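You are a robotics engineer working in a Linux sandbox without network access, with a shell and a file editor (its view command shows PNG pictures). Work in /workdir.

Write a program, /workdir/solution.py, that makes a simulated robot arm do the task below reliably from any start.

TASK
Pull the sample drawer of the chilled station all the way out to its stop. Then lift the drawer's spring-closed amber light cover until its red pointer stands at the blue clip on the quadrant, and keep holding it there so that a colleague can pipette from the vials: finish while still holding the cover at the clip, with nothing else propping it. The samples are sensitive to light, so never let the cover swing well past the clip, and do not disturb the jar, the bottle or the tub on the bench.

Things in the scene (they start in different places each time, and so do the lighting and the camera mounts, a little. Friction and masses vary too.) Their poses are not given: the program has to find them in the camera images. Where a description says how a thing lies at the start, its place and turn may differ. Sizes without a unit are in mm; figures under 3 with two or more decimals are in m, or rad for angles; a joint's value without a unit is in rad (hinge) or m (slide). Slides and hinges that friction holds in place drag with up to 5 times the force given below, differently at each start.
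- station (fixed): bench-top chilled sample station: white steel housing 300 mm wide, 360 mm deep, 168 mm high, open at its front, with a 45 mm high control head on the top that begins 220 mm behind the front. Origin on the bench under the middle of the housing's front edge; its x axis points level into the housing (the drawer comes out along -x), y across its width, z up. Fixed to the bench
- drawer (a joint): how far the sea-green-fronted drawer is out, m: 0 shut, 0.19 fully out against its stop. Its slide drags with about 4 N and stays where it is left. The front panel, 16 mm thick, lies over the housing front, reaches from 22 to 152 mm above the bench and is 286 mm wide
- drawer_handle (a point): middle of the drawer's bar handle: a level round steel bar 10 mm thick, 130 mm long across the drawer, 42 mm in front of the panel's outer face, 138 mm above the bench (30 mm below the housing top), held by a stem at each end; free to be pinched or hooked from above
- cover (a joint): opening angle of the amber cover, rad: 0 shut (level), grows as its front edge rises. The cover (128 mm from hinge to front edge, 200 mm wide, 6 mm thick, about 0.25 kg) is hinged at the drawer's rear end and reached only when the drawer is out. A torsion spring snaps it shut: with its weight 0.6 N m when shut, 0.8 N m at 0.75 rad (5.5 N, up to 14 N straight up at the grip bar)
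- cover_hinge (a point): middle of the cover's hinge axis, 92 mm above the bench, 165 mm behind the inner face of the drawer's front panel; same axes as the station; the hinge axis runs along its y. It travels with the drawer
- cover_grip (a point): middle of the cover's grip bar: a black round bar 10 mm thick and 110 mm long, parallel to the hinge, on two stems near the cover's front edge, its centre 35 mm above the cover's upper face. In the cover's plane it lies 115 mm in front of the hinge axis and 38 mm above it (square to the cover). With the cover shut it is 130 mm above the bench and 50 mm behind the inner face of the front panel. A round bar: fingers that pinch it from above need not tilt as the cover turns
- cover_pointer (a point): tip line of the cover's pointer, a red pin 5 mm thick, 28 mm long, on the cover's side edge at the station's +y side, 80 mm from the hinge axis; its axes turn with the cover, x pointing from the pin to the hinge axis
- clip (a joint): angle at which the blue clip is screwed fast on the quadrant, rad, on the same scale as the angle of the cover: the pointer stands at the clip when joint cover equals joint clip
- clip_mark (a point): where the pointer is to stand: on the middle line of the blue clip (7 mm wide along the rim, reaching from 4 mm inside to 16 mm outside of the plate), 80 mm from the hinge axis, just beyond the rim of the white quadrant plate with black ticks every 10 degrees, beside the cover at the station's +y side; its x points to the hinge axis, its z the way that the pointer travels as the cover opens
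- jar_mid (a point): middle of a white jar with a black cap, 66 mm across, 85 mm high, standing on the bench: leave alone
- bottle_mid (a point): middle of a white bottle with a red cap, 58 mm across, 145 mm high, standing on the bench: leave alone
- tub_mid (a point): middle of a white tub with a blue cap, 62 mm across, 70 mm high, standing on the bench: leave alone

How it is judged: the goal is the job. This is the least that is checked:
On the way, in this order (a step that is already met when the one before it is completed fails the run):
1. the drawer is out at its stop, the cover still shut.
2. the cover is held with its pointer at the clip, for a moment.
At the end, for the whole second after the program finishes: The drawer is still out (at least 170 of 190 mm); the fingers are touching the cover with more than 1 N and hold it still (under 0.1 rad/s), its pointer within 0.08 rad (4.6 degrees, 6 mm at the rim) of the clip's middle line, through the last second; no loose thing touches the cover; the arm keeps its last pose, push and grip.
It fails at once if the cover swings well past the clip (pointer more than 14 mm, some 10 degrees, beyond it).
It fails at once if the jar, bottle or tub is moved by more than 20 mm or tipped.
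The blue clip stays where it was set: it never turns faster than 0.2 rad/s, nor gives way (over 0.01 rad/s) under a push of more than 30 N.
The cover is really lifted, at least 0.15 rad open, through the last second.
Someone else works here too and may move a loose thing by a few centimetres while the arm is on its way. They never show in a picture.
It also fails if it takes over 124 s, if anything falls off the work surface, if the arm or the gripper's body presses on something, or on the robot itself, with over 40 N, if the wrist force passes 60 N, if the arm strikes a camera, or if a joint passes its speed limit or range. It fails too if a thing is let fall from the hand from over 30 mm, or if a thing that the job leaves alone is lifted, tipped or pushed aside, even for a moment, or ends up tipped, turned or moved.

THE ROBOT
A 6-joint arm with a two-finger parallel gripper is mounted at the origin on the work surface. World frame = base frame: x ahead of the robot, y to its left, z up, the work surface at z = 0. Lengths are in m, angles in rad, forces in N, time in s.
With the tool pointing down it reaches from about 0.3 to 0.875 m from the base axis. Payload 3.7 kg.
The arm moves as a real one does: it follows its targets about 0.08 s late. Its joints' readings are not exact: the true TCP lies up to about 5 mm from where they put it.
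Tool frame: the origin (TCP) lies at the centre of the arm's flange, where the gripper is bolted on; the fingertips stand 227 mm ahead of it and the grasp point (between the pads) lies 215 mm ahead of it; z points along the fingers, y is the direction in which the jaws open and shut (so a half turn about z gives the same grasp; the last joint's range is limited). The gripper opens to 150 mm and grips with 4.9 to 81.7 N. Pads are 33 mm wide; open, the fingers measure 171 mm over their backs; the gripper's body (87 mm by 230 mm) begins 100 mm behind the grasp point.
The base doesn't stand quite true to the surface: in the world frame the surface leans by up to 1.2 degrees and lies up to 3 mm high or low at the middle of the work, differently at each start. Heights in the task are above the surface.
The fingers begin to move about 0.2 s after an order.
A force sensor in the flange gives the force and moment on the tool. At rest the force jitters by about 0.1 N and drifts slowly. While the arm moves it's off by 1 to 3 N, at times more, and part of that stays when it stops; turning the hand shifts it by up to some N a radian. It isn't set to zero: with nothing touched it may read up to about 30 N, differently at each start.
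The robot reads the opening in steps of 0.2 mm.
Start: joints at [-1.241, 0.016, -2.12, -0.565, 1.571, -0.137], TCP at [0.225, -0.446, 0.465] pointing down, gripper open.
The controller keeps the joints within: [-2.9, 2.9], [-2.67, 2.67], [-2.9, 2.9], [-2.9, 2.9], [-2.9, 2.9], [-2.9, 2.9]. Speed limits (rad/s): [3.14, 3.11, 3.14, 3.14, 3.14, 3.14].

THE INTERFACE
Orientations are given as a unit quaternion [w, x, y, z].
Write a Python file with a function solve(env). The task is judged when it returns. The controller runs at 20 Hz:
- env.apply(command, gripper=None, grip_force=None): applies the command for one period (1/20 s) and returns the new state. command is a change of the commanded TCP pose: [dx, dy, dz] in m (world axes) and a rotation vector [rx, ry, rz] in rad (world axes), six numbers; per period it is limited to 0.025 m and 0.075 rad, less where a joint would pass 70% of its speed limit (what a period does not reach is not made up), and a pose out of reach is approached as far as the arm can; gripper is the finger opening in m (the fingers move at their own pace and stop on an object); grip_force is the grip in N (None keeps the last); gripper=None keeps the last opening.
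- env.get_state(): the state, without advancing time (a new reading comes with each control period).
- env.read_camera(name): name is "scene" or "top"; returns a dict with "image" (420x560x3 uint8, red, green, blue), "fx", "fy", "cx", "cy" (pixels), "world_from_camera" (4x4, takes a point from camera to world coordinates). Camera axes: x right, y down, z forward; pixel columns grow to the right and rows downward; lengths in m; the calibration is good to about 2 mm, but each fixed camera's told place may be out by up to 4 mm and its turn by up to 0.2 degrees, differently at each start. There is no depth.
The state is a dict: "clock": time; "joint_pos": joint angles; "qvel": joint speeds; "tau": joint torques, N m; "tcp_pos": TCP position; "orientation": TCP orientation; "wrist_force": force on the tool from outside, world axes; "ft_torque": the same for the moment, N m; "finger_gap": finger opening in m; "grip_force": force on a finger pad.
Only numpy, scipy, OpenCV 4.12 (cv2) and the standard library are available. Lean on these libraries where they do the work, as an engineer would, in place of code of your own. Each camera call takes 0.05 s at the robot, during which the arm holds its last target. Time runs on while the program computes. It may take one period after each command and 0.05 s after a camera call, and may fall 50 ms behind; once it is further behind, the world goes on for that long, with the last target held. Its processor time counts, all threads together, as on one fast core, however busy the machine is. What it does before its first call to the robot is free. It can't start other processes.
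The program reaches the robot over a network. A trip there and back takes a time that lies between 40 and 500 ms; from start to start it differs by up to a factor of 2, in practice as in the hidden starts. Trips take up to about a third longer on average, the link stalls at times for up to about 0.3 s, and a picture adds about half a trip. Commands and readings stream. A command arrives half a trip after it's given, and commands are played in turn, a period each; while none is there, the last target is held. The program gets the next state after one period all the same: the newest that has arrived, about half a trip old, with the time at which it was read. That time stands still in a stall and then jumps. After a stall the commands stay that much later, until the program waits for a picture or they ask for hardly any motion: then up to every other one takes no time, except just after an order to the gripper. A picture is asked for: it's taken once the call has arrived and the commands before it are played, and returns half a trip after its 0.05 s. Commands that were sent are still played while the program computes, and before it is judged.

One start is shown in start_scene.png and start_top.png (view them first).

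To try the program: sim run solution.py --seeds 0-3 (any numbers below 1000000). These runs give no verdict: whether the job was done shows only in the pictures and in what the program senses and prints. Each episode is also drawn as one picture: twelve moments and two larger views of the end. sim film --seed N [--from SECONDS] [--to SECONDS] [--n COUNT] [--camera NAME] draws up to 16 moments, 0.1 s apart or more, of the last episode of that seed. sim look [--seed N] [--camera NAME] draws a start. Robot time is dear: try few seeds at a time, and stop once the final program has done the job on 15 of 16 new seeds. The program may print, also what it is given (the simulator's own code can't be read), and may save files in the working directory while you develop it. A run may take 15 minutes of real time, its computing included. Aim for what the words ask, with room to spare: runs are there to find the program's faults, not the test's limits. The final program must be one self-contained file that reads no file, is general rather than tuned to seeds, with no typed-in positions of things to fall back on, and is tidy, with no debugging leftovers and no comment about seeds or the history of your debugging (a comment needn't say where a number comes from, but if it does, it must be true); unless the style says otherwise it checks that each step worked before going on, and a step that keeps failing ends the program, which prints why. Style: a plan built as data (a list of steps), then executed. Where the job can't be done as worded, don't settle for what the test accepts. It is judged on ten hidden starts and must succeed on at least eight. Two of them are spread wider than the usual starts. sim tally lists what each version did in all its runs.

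View /workdir/start_scene.png

View /workdir/start_top.png

```bash
cd /workdir; ls -la; sim --help; sim run --help; sim look --help; sim film --help; nproc
```

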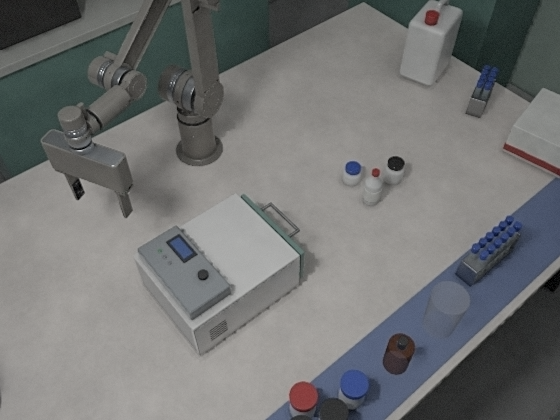

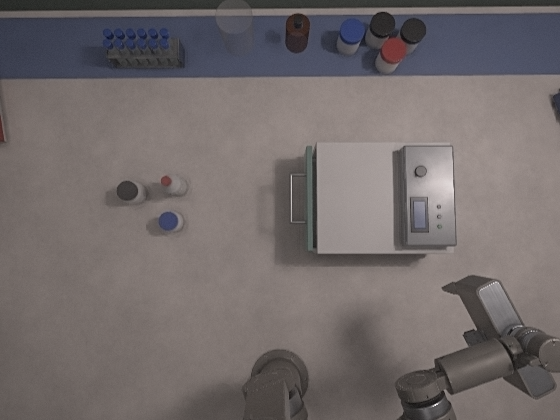

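```text
total 584
drwxr-xr-x  3 agent agent   4096 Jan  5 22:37 .
drwxr-xr-x 23 root  root    4096 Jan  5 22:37 ..
drwxr-xr-x  2 agent agent   4096 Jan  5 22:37 pics
-rw-r--r--  1 agent agent 310214 Jan  1  1970 start_scene.png
-rw-r--r--  1 agent agent 271898 Jan  1  1970 start_top.png
usage: sim [-h] {run,look,film,tally} ...

positional arguments:
  {run,look,film,tally}

options:
  -h, --help            show this help message and exit
usage: sim run [-h] [--seeds SEEDS] [--film] program

positional arguments:
  program

options:
  -h, --help     show this help message and exit
  --seeds SEEDS
  --film
usage: sim look [-h] [--seed SEED] [--camera CAMERA]

options:
  -h, --help       show this help message and exit
  --seed SEED
  --camera CAMERA
usage: sim film [-h] [--seed SEED] [--from START] [--to STOP] [--n N]
                [--camera CAMERA]

options:
  -h, --help       show this help message and exit
  --seed SEED
  --from START
  --to STOP
  --n N
  --camera CAMERA
4
```

```bash
cd /workdir; for s in 0 1 2 3 4 5 6 7; do sim look --seed $s --camera top; sim look --seed $s --camera scene; done; ls -la pics; python3 -c "import cv2,scipy,sys;print(cv2.__version__,scipy.__version__,sys.version)"; python3 -c "import matplotlib"
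```

```text
picture: /workdir/pics/look_1.png
picture: /workdir/pics/look_2.png
picture: /workdir/pics/look_3.png
picture: /workdir/pics/look_4.png
picture: /workdir/pics/look_5.png
picture: /workdir/pics/look_6.png
picture: /workdir/pics/look_7.png
picture: /workdir/pics/look_8.png
picture: /workdir/pics/look_9.png
picture: /workdir/pics/look_10.png
picture: /workdir/pics/look_11.png
picture: /workdir/pics/look_12.png
picture: /workdir/pics/look_13.png
picture: /workdir/pics/look_14.png
picture: /workdir/pics/look_15.png
picture: /workdir/pics/look_16.png
total 4636
drwxr-xr-x 2 agent agent   4096 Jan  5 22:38 .
drwxr-xr-x 3 agent agent   4096 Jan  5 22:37 ..
-rw-r--r-- 1 agent agent 276886 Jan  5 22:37 look_1.png
-rw-r--r-- 1 agent agent 316512 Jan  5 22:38 look_10.png
-rw-r--r-- 1 agent agent 274232 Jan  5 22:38 look_11.png
-rw-r--r-- 1 agent agent 318458 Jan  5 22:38 look_12.png
-rw-r--r-- 1 agent agent 271262 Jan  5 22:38 look_13.png
-rw-r--r-- 1 agent agent 318045 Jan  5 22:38 look_14.png
-rw-r--r-- 1 agent agent 273541 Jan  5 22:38 look_15.png
-rw-r--r-- 1 agent agent 306370 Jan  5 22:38 look_16.png
-rw-r--r-- 1 agent agent 311973 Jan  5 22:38 look_2.png
-rw-r--r-- 1 agent agent 278114 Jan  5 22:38 look_3.png
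-rw-r--r-- 1 agent agent 319166 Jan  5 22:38 look_4.png
-rw-r--r-- 1 agent agent 277061 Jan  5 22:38 look_5.png
-rw-r--r-- 1 agent agent 313868 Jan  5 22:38 look_6.png
-rw-r--r-- 1 agent agent 274392 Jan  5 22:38 look_7.png
-rw-r--r-- 1 agent agent 306092 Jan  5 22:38 look_8.png
-rw-r--r-- 1 agent agent 278866 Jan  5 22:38 look_9.png
4.12.0 1.16.1 3.13.15 (main, Aug  5 2026, 12:25:43) [GCC 15.3.0]
Traceback (most recent call last):
  File "<string>", line 1, in <module>
    import matplotlib
ModuleNotFoundError: No module named 'matplotlib'
```

```bash
cd /workdir; mkdir -p dev; python3 -c "
import cv2,numpy as np
for n,o in(('top',1),('scene',2)):
  im=[cv2.imread(f'pics/look_{o+2*i}.png') for i in range(8)];im.append(im[0]*0)
  cv2.imwrite(f'dev/{n}.png',np.vstack([np.hstack(im[i:i+3]) for i in(0,3,6)]))
"
```

View /workdir/dev/top.png

View /workdir/dev/scene.png

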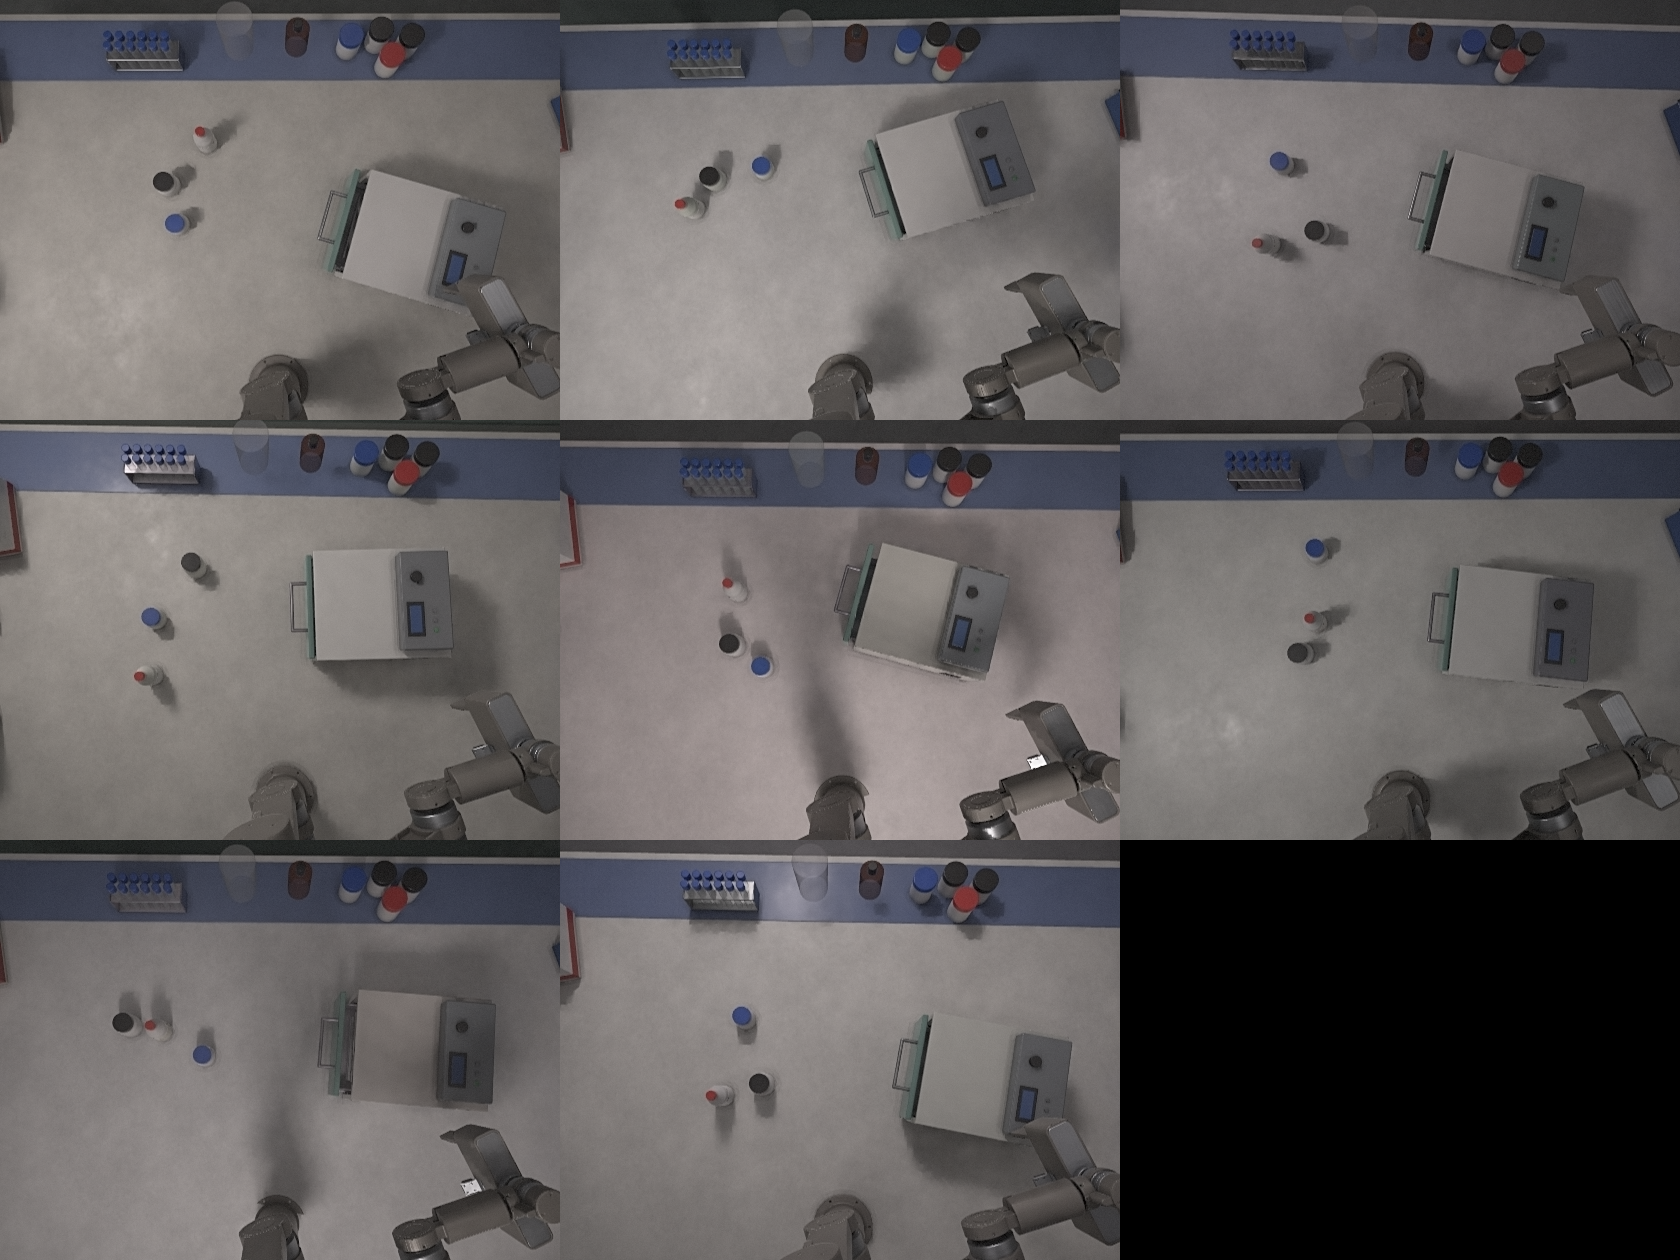

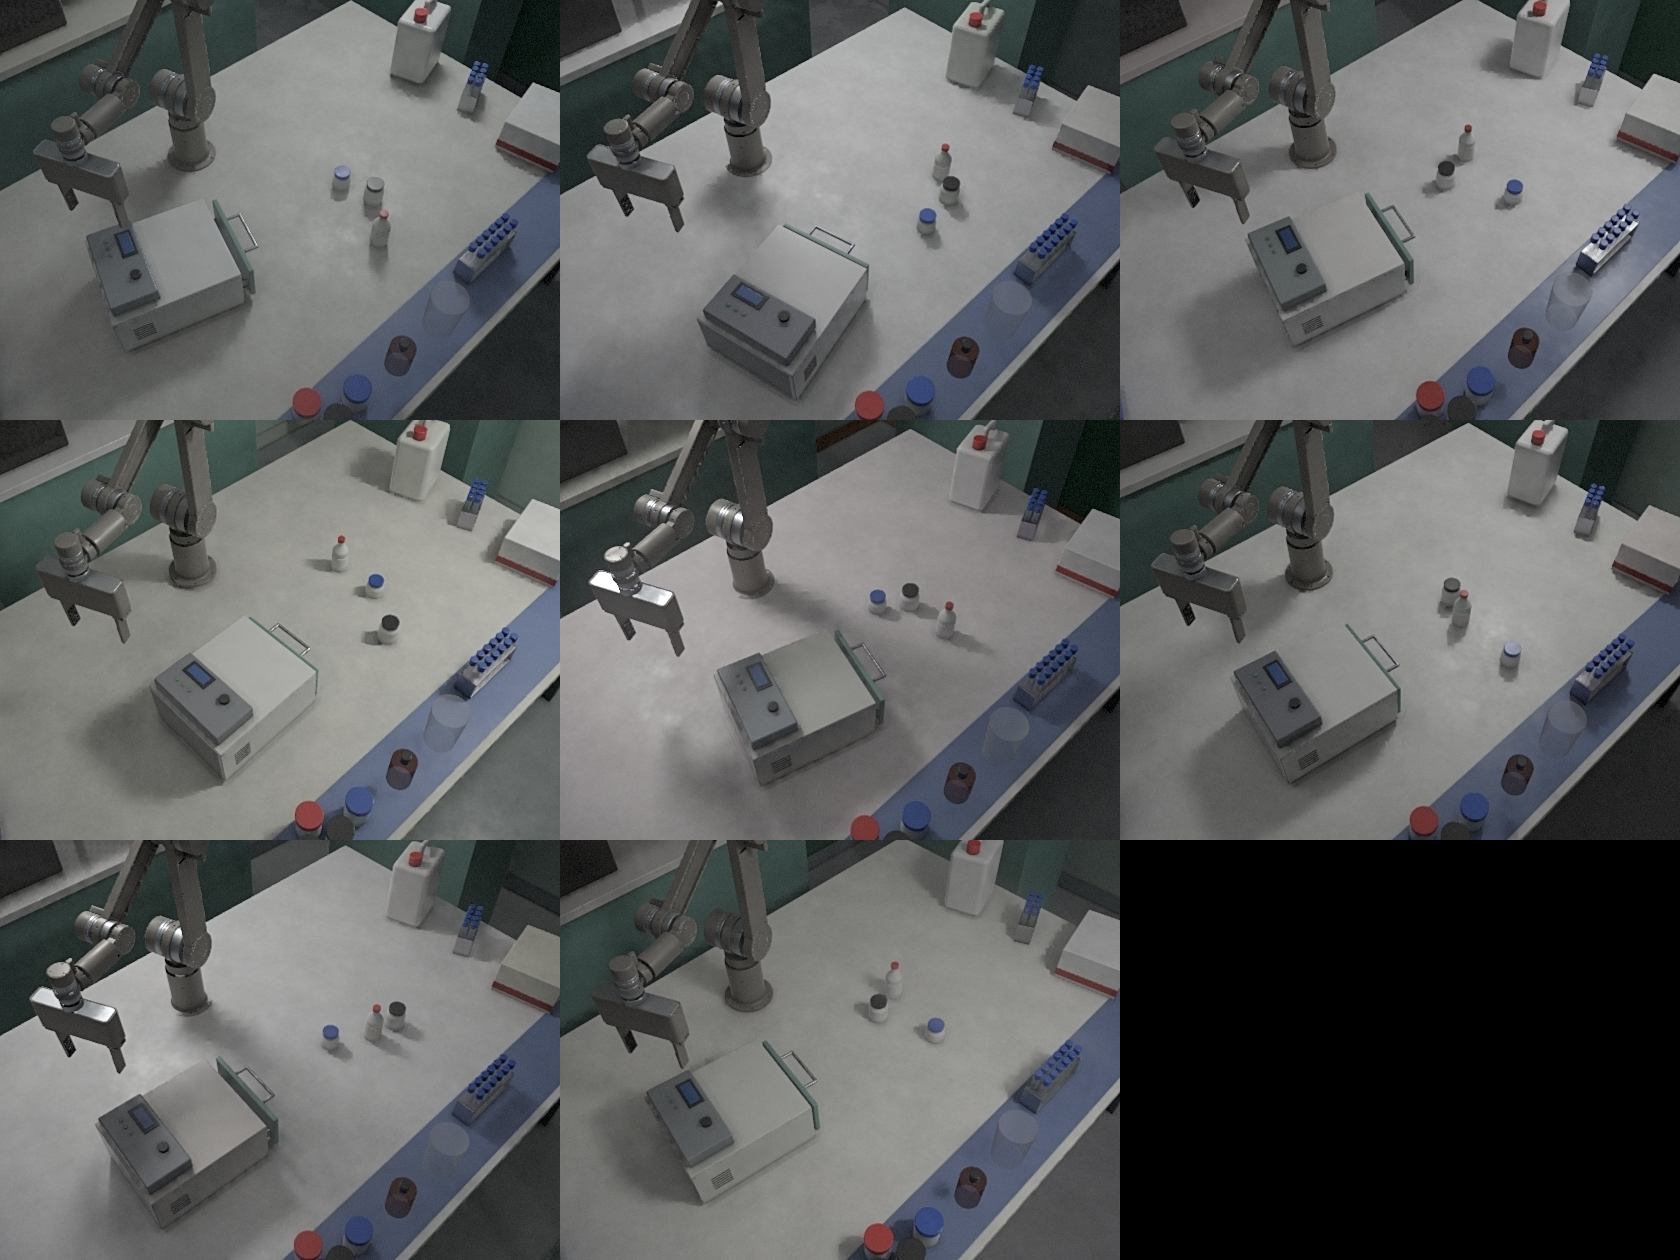

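```bash
cd /workdir; cat > dev/probe.py <<'E'
import numpy as np,pickle,time
def solve(env):
    s=env.get_state();print(s)
    d={n:[env.read_camera(n) for _ in range(3)] for n in('top','scene')}
    for n in d: print({k:v for k,v in d[n][0].items() if k!='image'})
    print([round(env.apply([0]*6)['clock'],3) for _ in range(5)])
    pickle.dump(d,open(f'/workdir/dev/p_{time.time_ns()}.pkl','wb'))
E
time sim run dev/probe.py --seeds 0-3; ls dev
```

```text
seed 0: ran (6.97 s)
  peaks (forces smoothed over 0.04 s; joint_speed as a share of its limit): {'wrist_N': 0.03, 'joint_speed': 0.0}
  printed:
    {'clock': 0.0, 'joint_pos': array([-1.240799  ,  0.01620543, -2.12047193, -0.56427475,  1.5708042 ,
           -0.13680286]), 'qvel': array([ 0.00095237, -0.00317553, -0.00183978, -0.00083519, -0.00189802,
           -0.00032967]), 'tau': array([-8.25428452e-02, -2.07698426e+01,  1.68956717e+01, -4.81268021e+00,
           -1.71525855e-02,  1.08705827e-02]), 'tcp_pos': array([ 0.22497171, -0.44631017,  0.46475628]), 'orientation': array([-5.13525392e-04,  8.51478179e-01, -5.24389422e-01, -6.17533760e-04]), 'wrist_force': array([ 2.50162114,  4.16335793, -6.93249471]), 'ft_torque': array([ 0.13147599, -0.02131326,  0.03609771]), 'grip_force': 0.0, 'finger_gap': 0.149919}
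    {'fx': 414.7777794661557, 'fy': 414.7777794661557, 'cx': 276.5145678156754, 'cy': 207.12818583338668, 'world_from_camera': array([[-0.00592006, -0.99380854,  0.11094838,  0.38135019],
           [-0.99994224,  0.00687852,  0.00825794, -0.00666567],
           [-0.00896997, -0.11089308, -0.99379186,  1.25537014],
           [ 0.        ,  0.        ,  0.        ,  1.        ]])}
    {'fx': 570.3332671258701, 'fy': 570.3332671258701, 'cx': 288.2388220983764, 'cy': 215.75617577679083, 'world_from_camera': array([[ 0.67607799,  0.58188672, -0.45202477,  1.29838712],
           [ 0.73677193, -0.52616175,  0.42464212, -0.73379603],
           [ 0.00925547, -0.62013036, -0.78444418,  1.4977628 ],
           [ 0.        ,  0.        ,  0.        ,  1.        ]])}
    [4.95, 5.0, 5.017, 5.025, 5.075]
seed 1: ran (5.51 s)
  peaks (forces smoothed over 0.04 s; joint_speed as a share of its limit): {'wrist_N': 0.03, 'joint_speed': 0.0}
  printed:
    {'clock': 0.0, 'joint_pos': array([-1.24080551,  0.01619017, -2.11963897, -0.5642732 ,  1.57079554,
           -0.13679904]), 'qvel': array([-0.00010949, -0.00183867, -0.00124247,  0.00060542,  0.00207889,
            0.00184312]), 'tau': array([  0.29346051, -20.93045765,  18.34534326,  -4.80347656,
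             0.04053141,   0.02595855]), 'tcp_pos': array([ 0.22502822, -0.44648643,  0.4651704 ]), 'orientation': array([-2.41106444e-04,  8.51475684e-01, -5.24393951e-01, -2.93460527e-04]), 'wrist_force': array([ 0.44186246, -4.42875417, -1.80004077]), 'ft_torque': array([2.11185118e-02, 1.19431311e-02, 4.69096637e-05]), 'grip_force': 0.0, 'finger_gap': 0.149919}
    {'fx': 414.7777794661557, 'fy': 414.7777794661557, 'cx': 276.5145678156754, 'cy': 207.12818583338668, 'world_from_camera': array([[-2.01450131e-02, -9.94389451e-01,  1.03845067e-01,
             3.87032443e-01],
           [-9.99796986e-01,  2.00782596e-02, -1.68822476e-03,
             1.85270870e-02],
           [-4.06275312e-04, -1.03857994e-01, -9.94592053e-01,
             1.27742350e+00],
           [ 0.00000000e+00,  0.00000000e+00,  0.00000000e+00,
             1.00000000e+00]])}
    {'fx': 570.3332671258701, 'fy': 570.3332671258701, 'cx': 288.2388220983764, 'cy': 215.75617577679083, 'world_from_camera': array([[ 0.68651858,  0.55648041, -0.46799764,  1.32397506],
           [ 0.72708507, -0.53095898,  0.43523541, -0.73747353],
           [-0.00628757, -0.63907129, -0.76912181,  1.45443616],
           [ 0.        ,  0.        ,  0.        ,  1.        ]])}
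    [3.633, 3.683, 3.733, 3.783, 3.808]
seed 2: ran (5.23 s)
  peaks (forces smoothed over 0.04 s; joint_speed as a share of its limit): {'wrist_N': 0.03, 'joint_speed': 0.0}
  printed:
    {'clock': 0.0, 'joint_pos': array([-1.2407937 ,  0.01620914, -2.12047338, -0.56427355,  1.57080518,
           -0.13679731]), 'qvel': array([-0.00051614, -0.00346643,  0.00102814,  0.00049343,  0.00114281,
           -0.00132522]), 'tau': array([-1.65980203e-01, -2.08026351e+01,  1.69055867e+01, -4.81565027e+00,
           -2.08858519e-02, -2.03981451e-02]), 'tcp_pos': array([ 0.22497423, -0.44630926,  0.46475348]), 'orientation': array([-5.15921779e-04,  8.51478111e-01, -5.24389527e-01, -6.19674760e-04]), 'wrist_force': array([-0.19280411, -1.30967293, -6.07161903]), 'ft_torque': array([ 0.04297653, -0.08652011,  0.01921979]), 'grip_force': 0.0, 'finger_gap': 0.149919}
    {'fx': 414.7777794661557, 'fy': 414.7777794661557, 'cx': 276.5145678156754, 'cy': 207.12818583338668, 'world_from_camera': array([[ 0.01479882, -0.99283593,  0.11856566,  0.3710629 ],
           [-0.99980655, -0.01622965, -0.01111139,  0.01730421],
           [ 0.01295607, -0.11837828, -0.99288404,  1.27764061],
           [ 0.        ,  0.        ,  0.        ,  1.        ]])}
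    {'fx': 570.3332671258701, 'fy': 570.3332671258701, 'cx': 288.2388220983764, 'cy': 215.75617577679083, 'world_from_camera': array([[ 0.68047542,  0.57493466, -0.45431634,  1.31256603],
           [ 0.7327665 , -0.53604862,  0.41917196, -0.73317261],
           [-0.00253916, -0.61814401, -0.78606077,  1.48337505],
           [ 0.        ,  0.        ,  0.        ,  1.        ]])}
    [3.35, 3.417, 3.467, 3.517, 3.567]
seed 3: ran (5.83 s)
  peaks (forces smoothed over 0.04 s; joint_speed as a share of its limit): {'wrist_N': 0.03, 'joint_speed': 0.0}
  printed:
    {'clock': 0.0, 'joint_pos': array([-1.24079171,  0.01618463, -2.12046858, -0.56427606,  1.5708153 ,
           -0.13679972]), 'qvel': array([-0.00105896, -0.00127176,  0.00027399,  0.00079714, -0.00043625,
           -0.00123598]), 'tau': array([-3.44752652e-01, -2.11015202e+01,  1.67808391e+01, -4.76579810e+00,
           -2.57646725e-02, -4.46002323e-03]), 'tcp_pos': array([ 0.22497448, -0.44630538,  0.46476849]), 'orientation': array([-5.09713974e-04,  8.51479273e-01, -5.24387665e-01, -6.04176967e-04]), 'wrist_force': array([2.10489138, 0.29956469, 0.79821769]), 'ft_torque': array([-0.01340945, -0.0267248 ,  0.02582321]), 'grip_force': 0.0, 'finger_gap': 0.149919}
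    {'fx': 414.7777794661557, 'fy': 414.7777794661557, 'cx': 276.5145678156754, 'cy': 207.12818583338668, 'world_from_camera': array([[ 0.02350596, -0.99411863,  0.10571483,  0.36346405],
           [-0.99962048, -0.02185229,  0.01677405,  0.01076175],
           [-0.01436529, -0.106069  , -0.994255  ,  1.27499943],
           [ 0.        ,  0.        ,  0.        ,  1.        ]])}
    {'fx': 570.3332671258701, 'fy': 570.3332671258701, 'cx': 288.2388220983764, 'cy': 215.75617577679083, 'world_from_camera': array([[ 0.67577113,  0.59176226, -0.43948926,  1.2866514 ],
           [ 0.73698533, -0.53139259,  0.4177015 , -0.73704387],
           [ 0.01363865, -0.60616775, -0.79521987,  1.5016996 ],
           [ 0.        ,  0.        ,  0.        ,  1.        ]])}
    [3.883, 3.925, 3.975, 4.067, 4.117]
seed 0 drawn, picture: /workdir/pics/film_4_0.png
seed 1 drawn, picture: /workdir/pics/film_4_1.png
seed 2 drawn, picture: /workdir/pics/film_4_2.png
seed 3 drawn, picture: /workdir/pics/film_4_3.png
4 run
p_1799188748425698823.pkl
p_1799188748481059225.pkl
p_1799188749310655424.pkl
p_1799188749516311709.pkl
probe.py
scene.png
top.png

real	0m12.582s
user	0m0.029s
sys	0m0.004s
```

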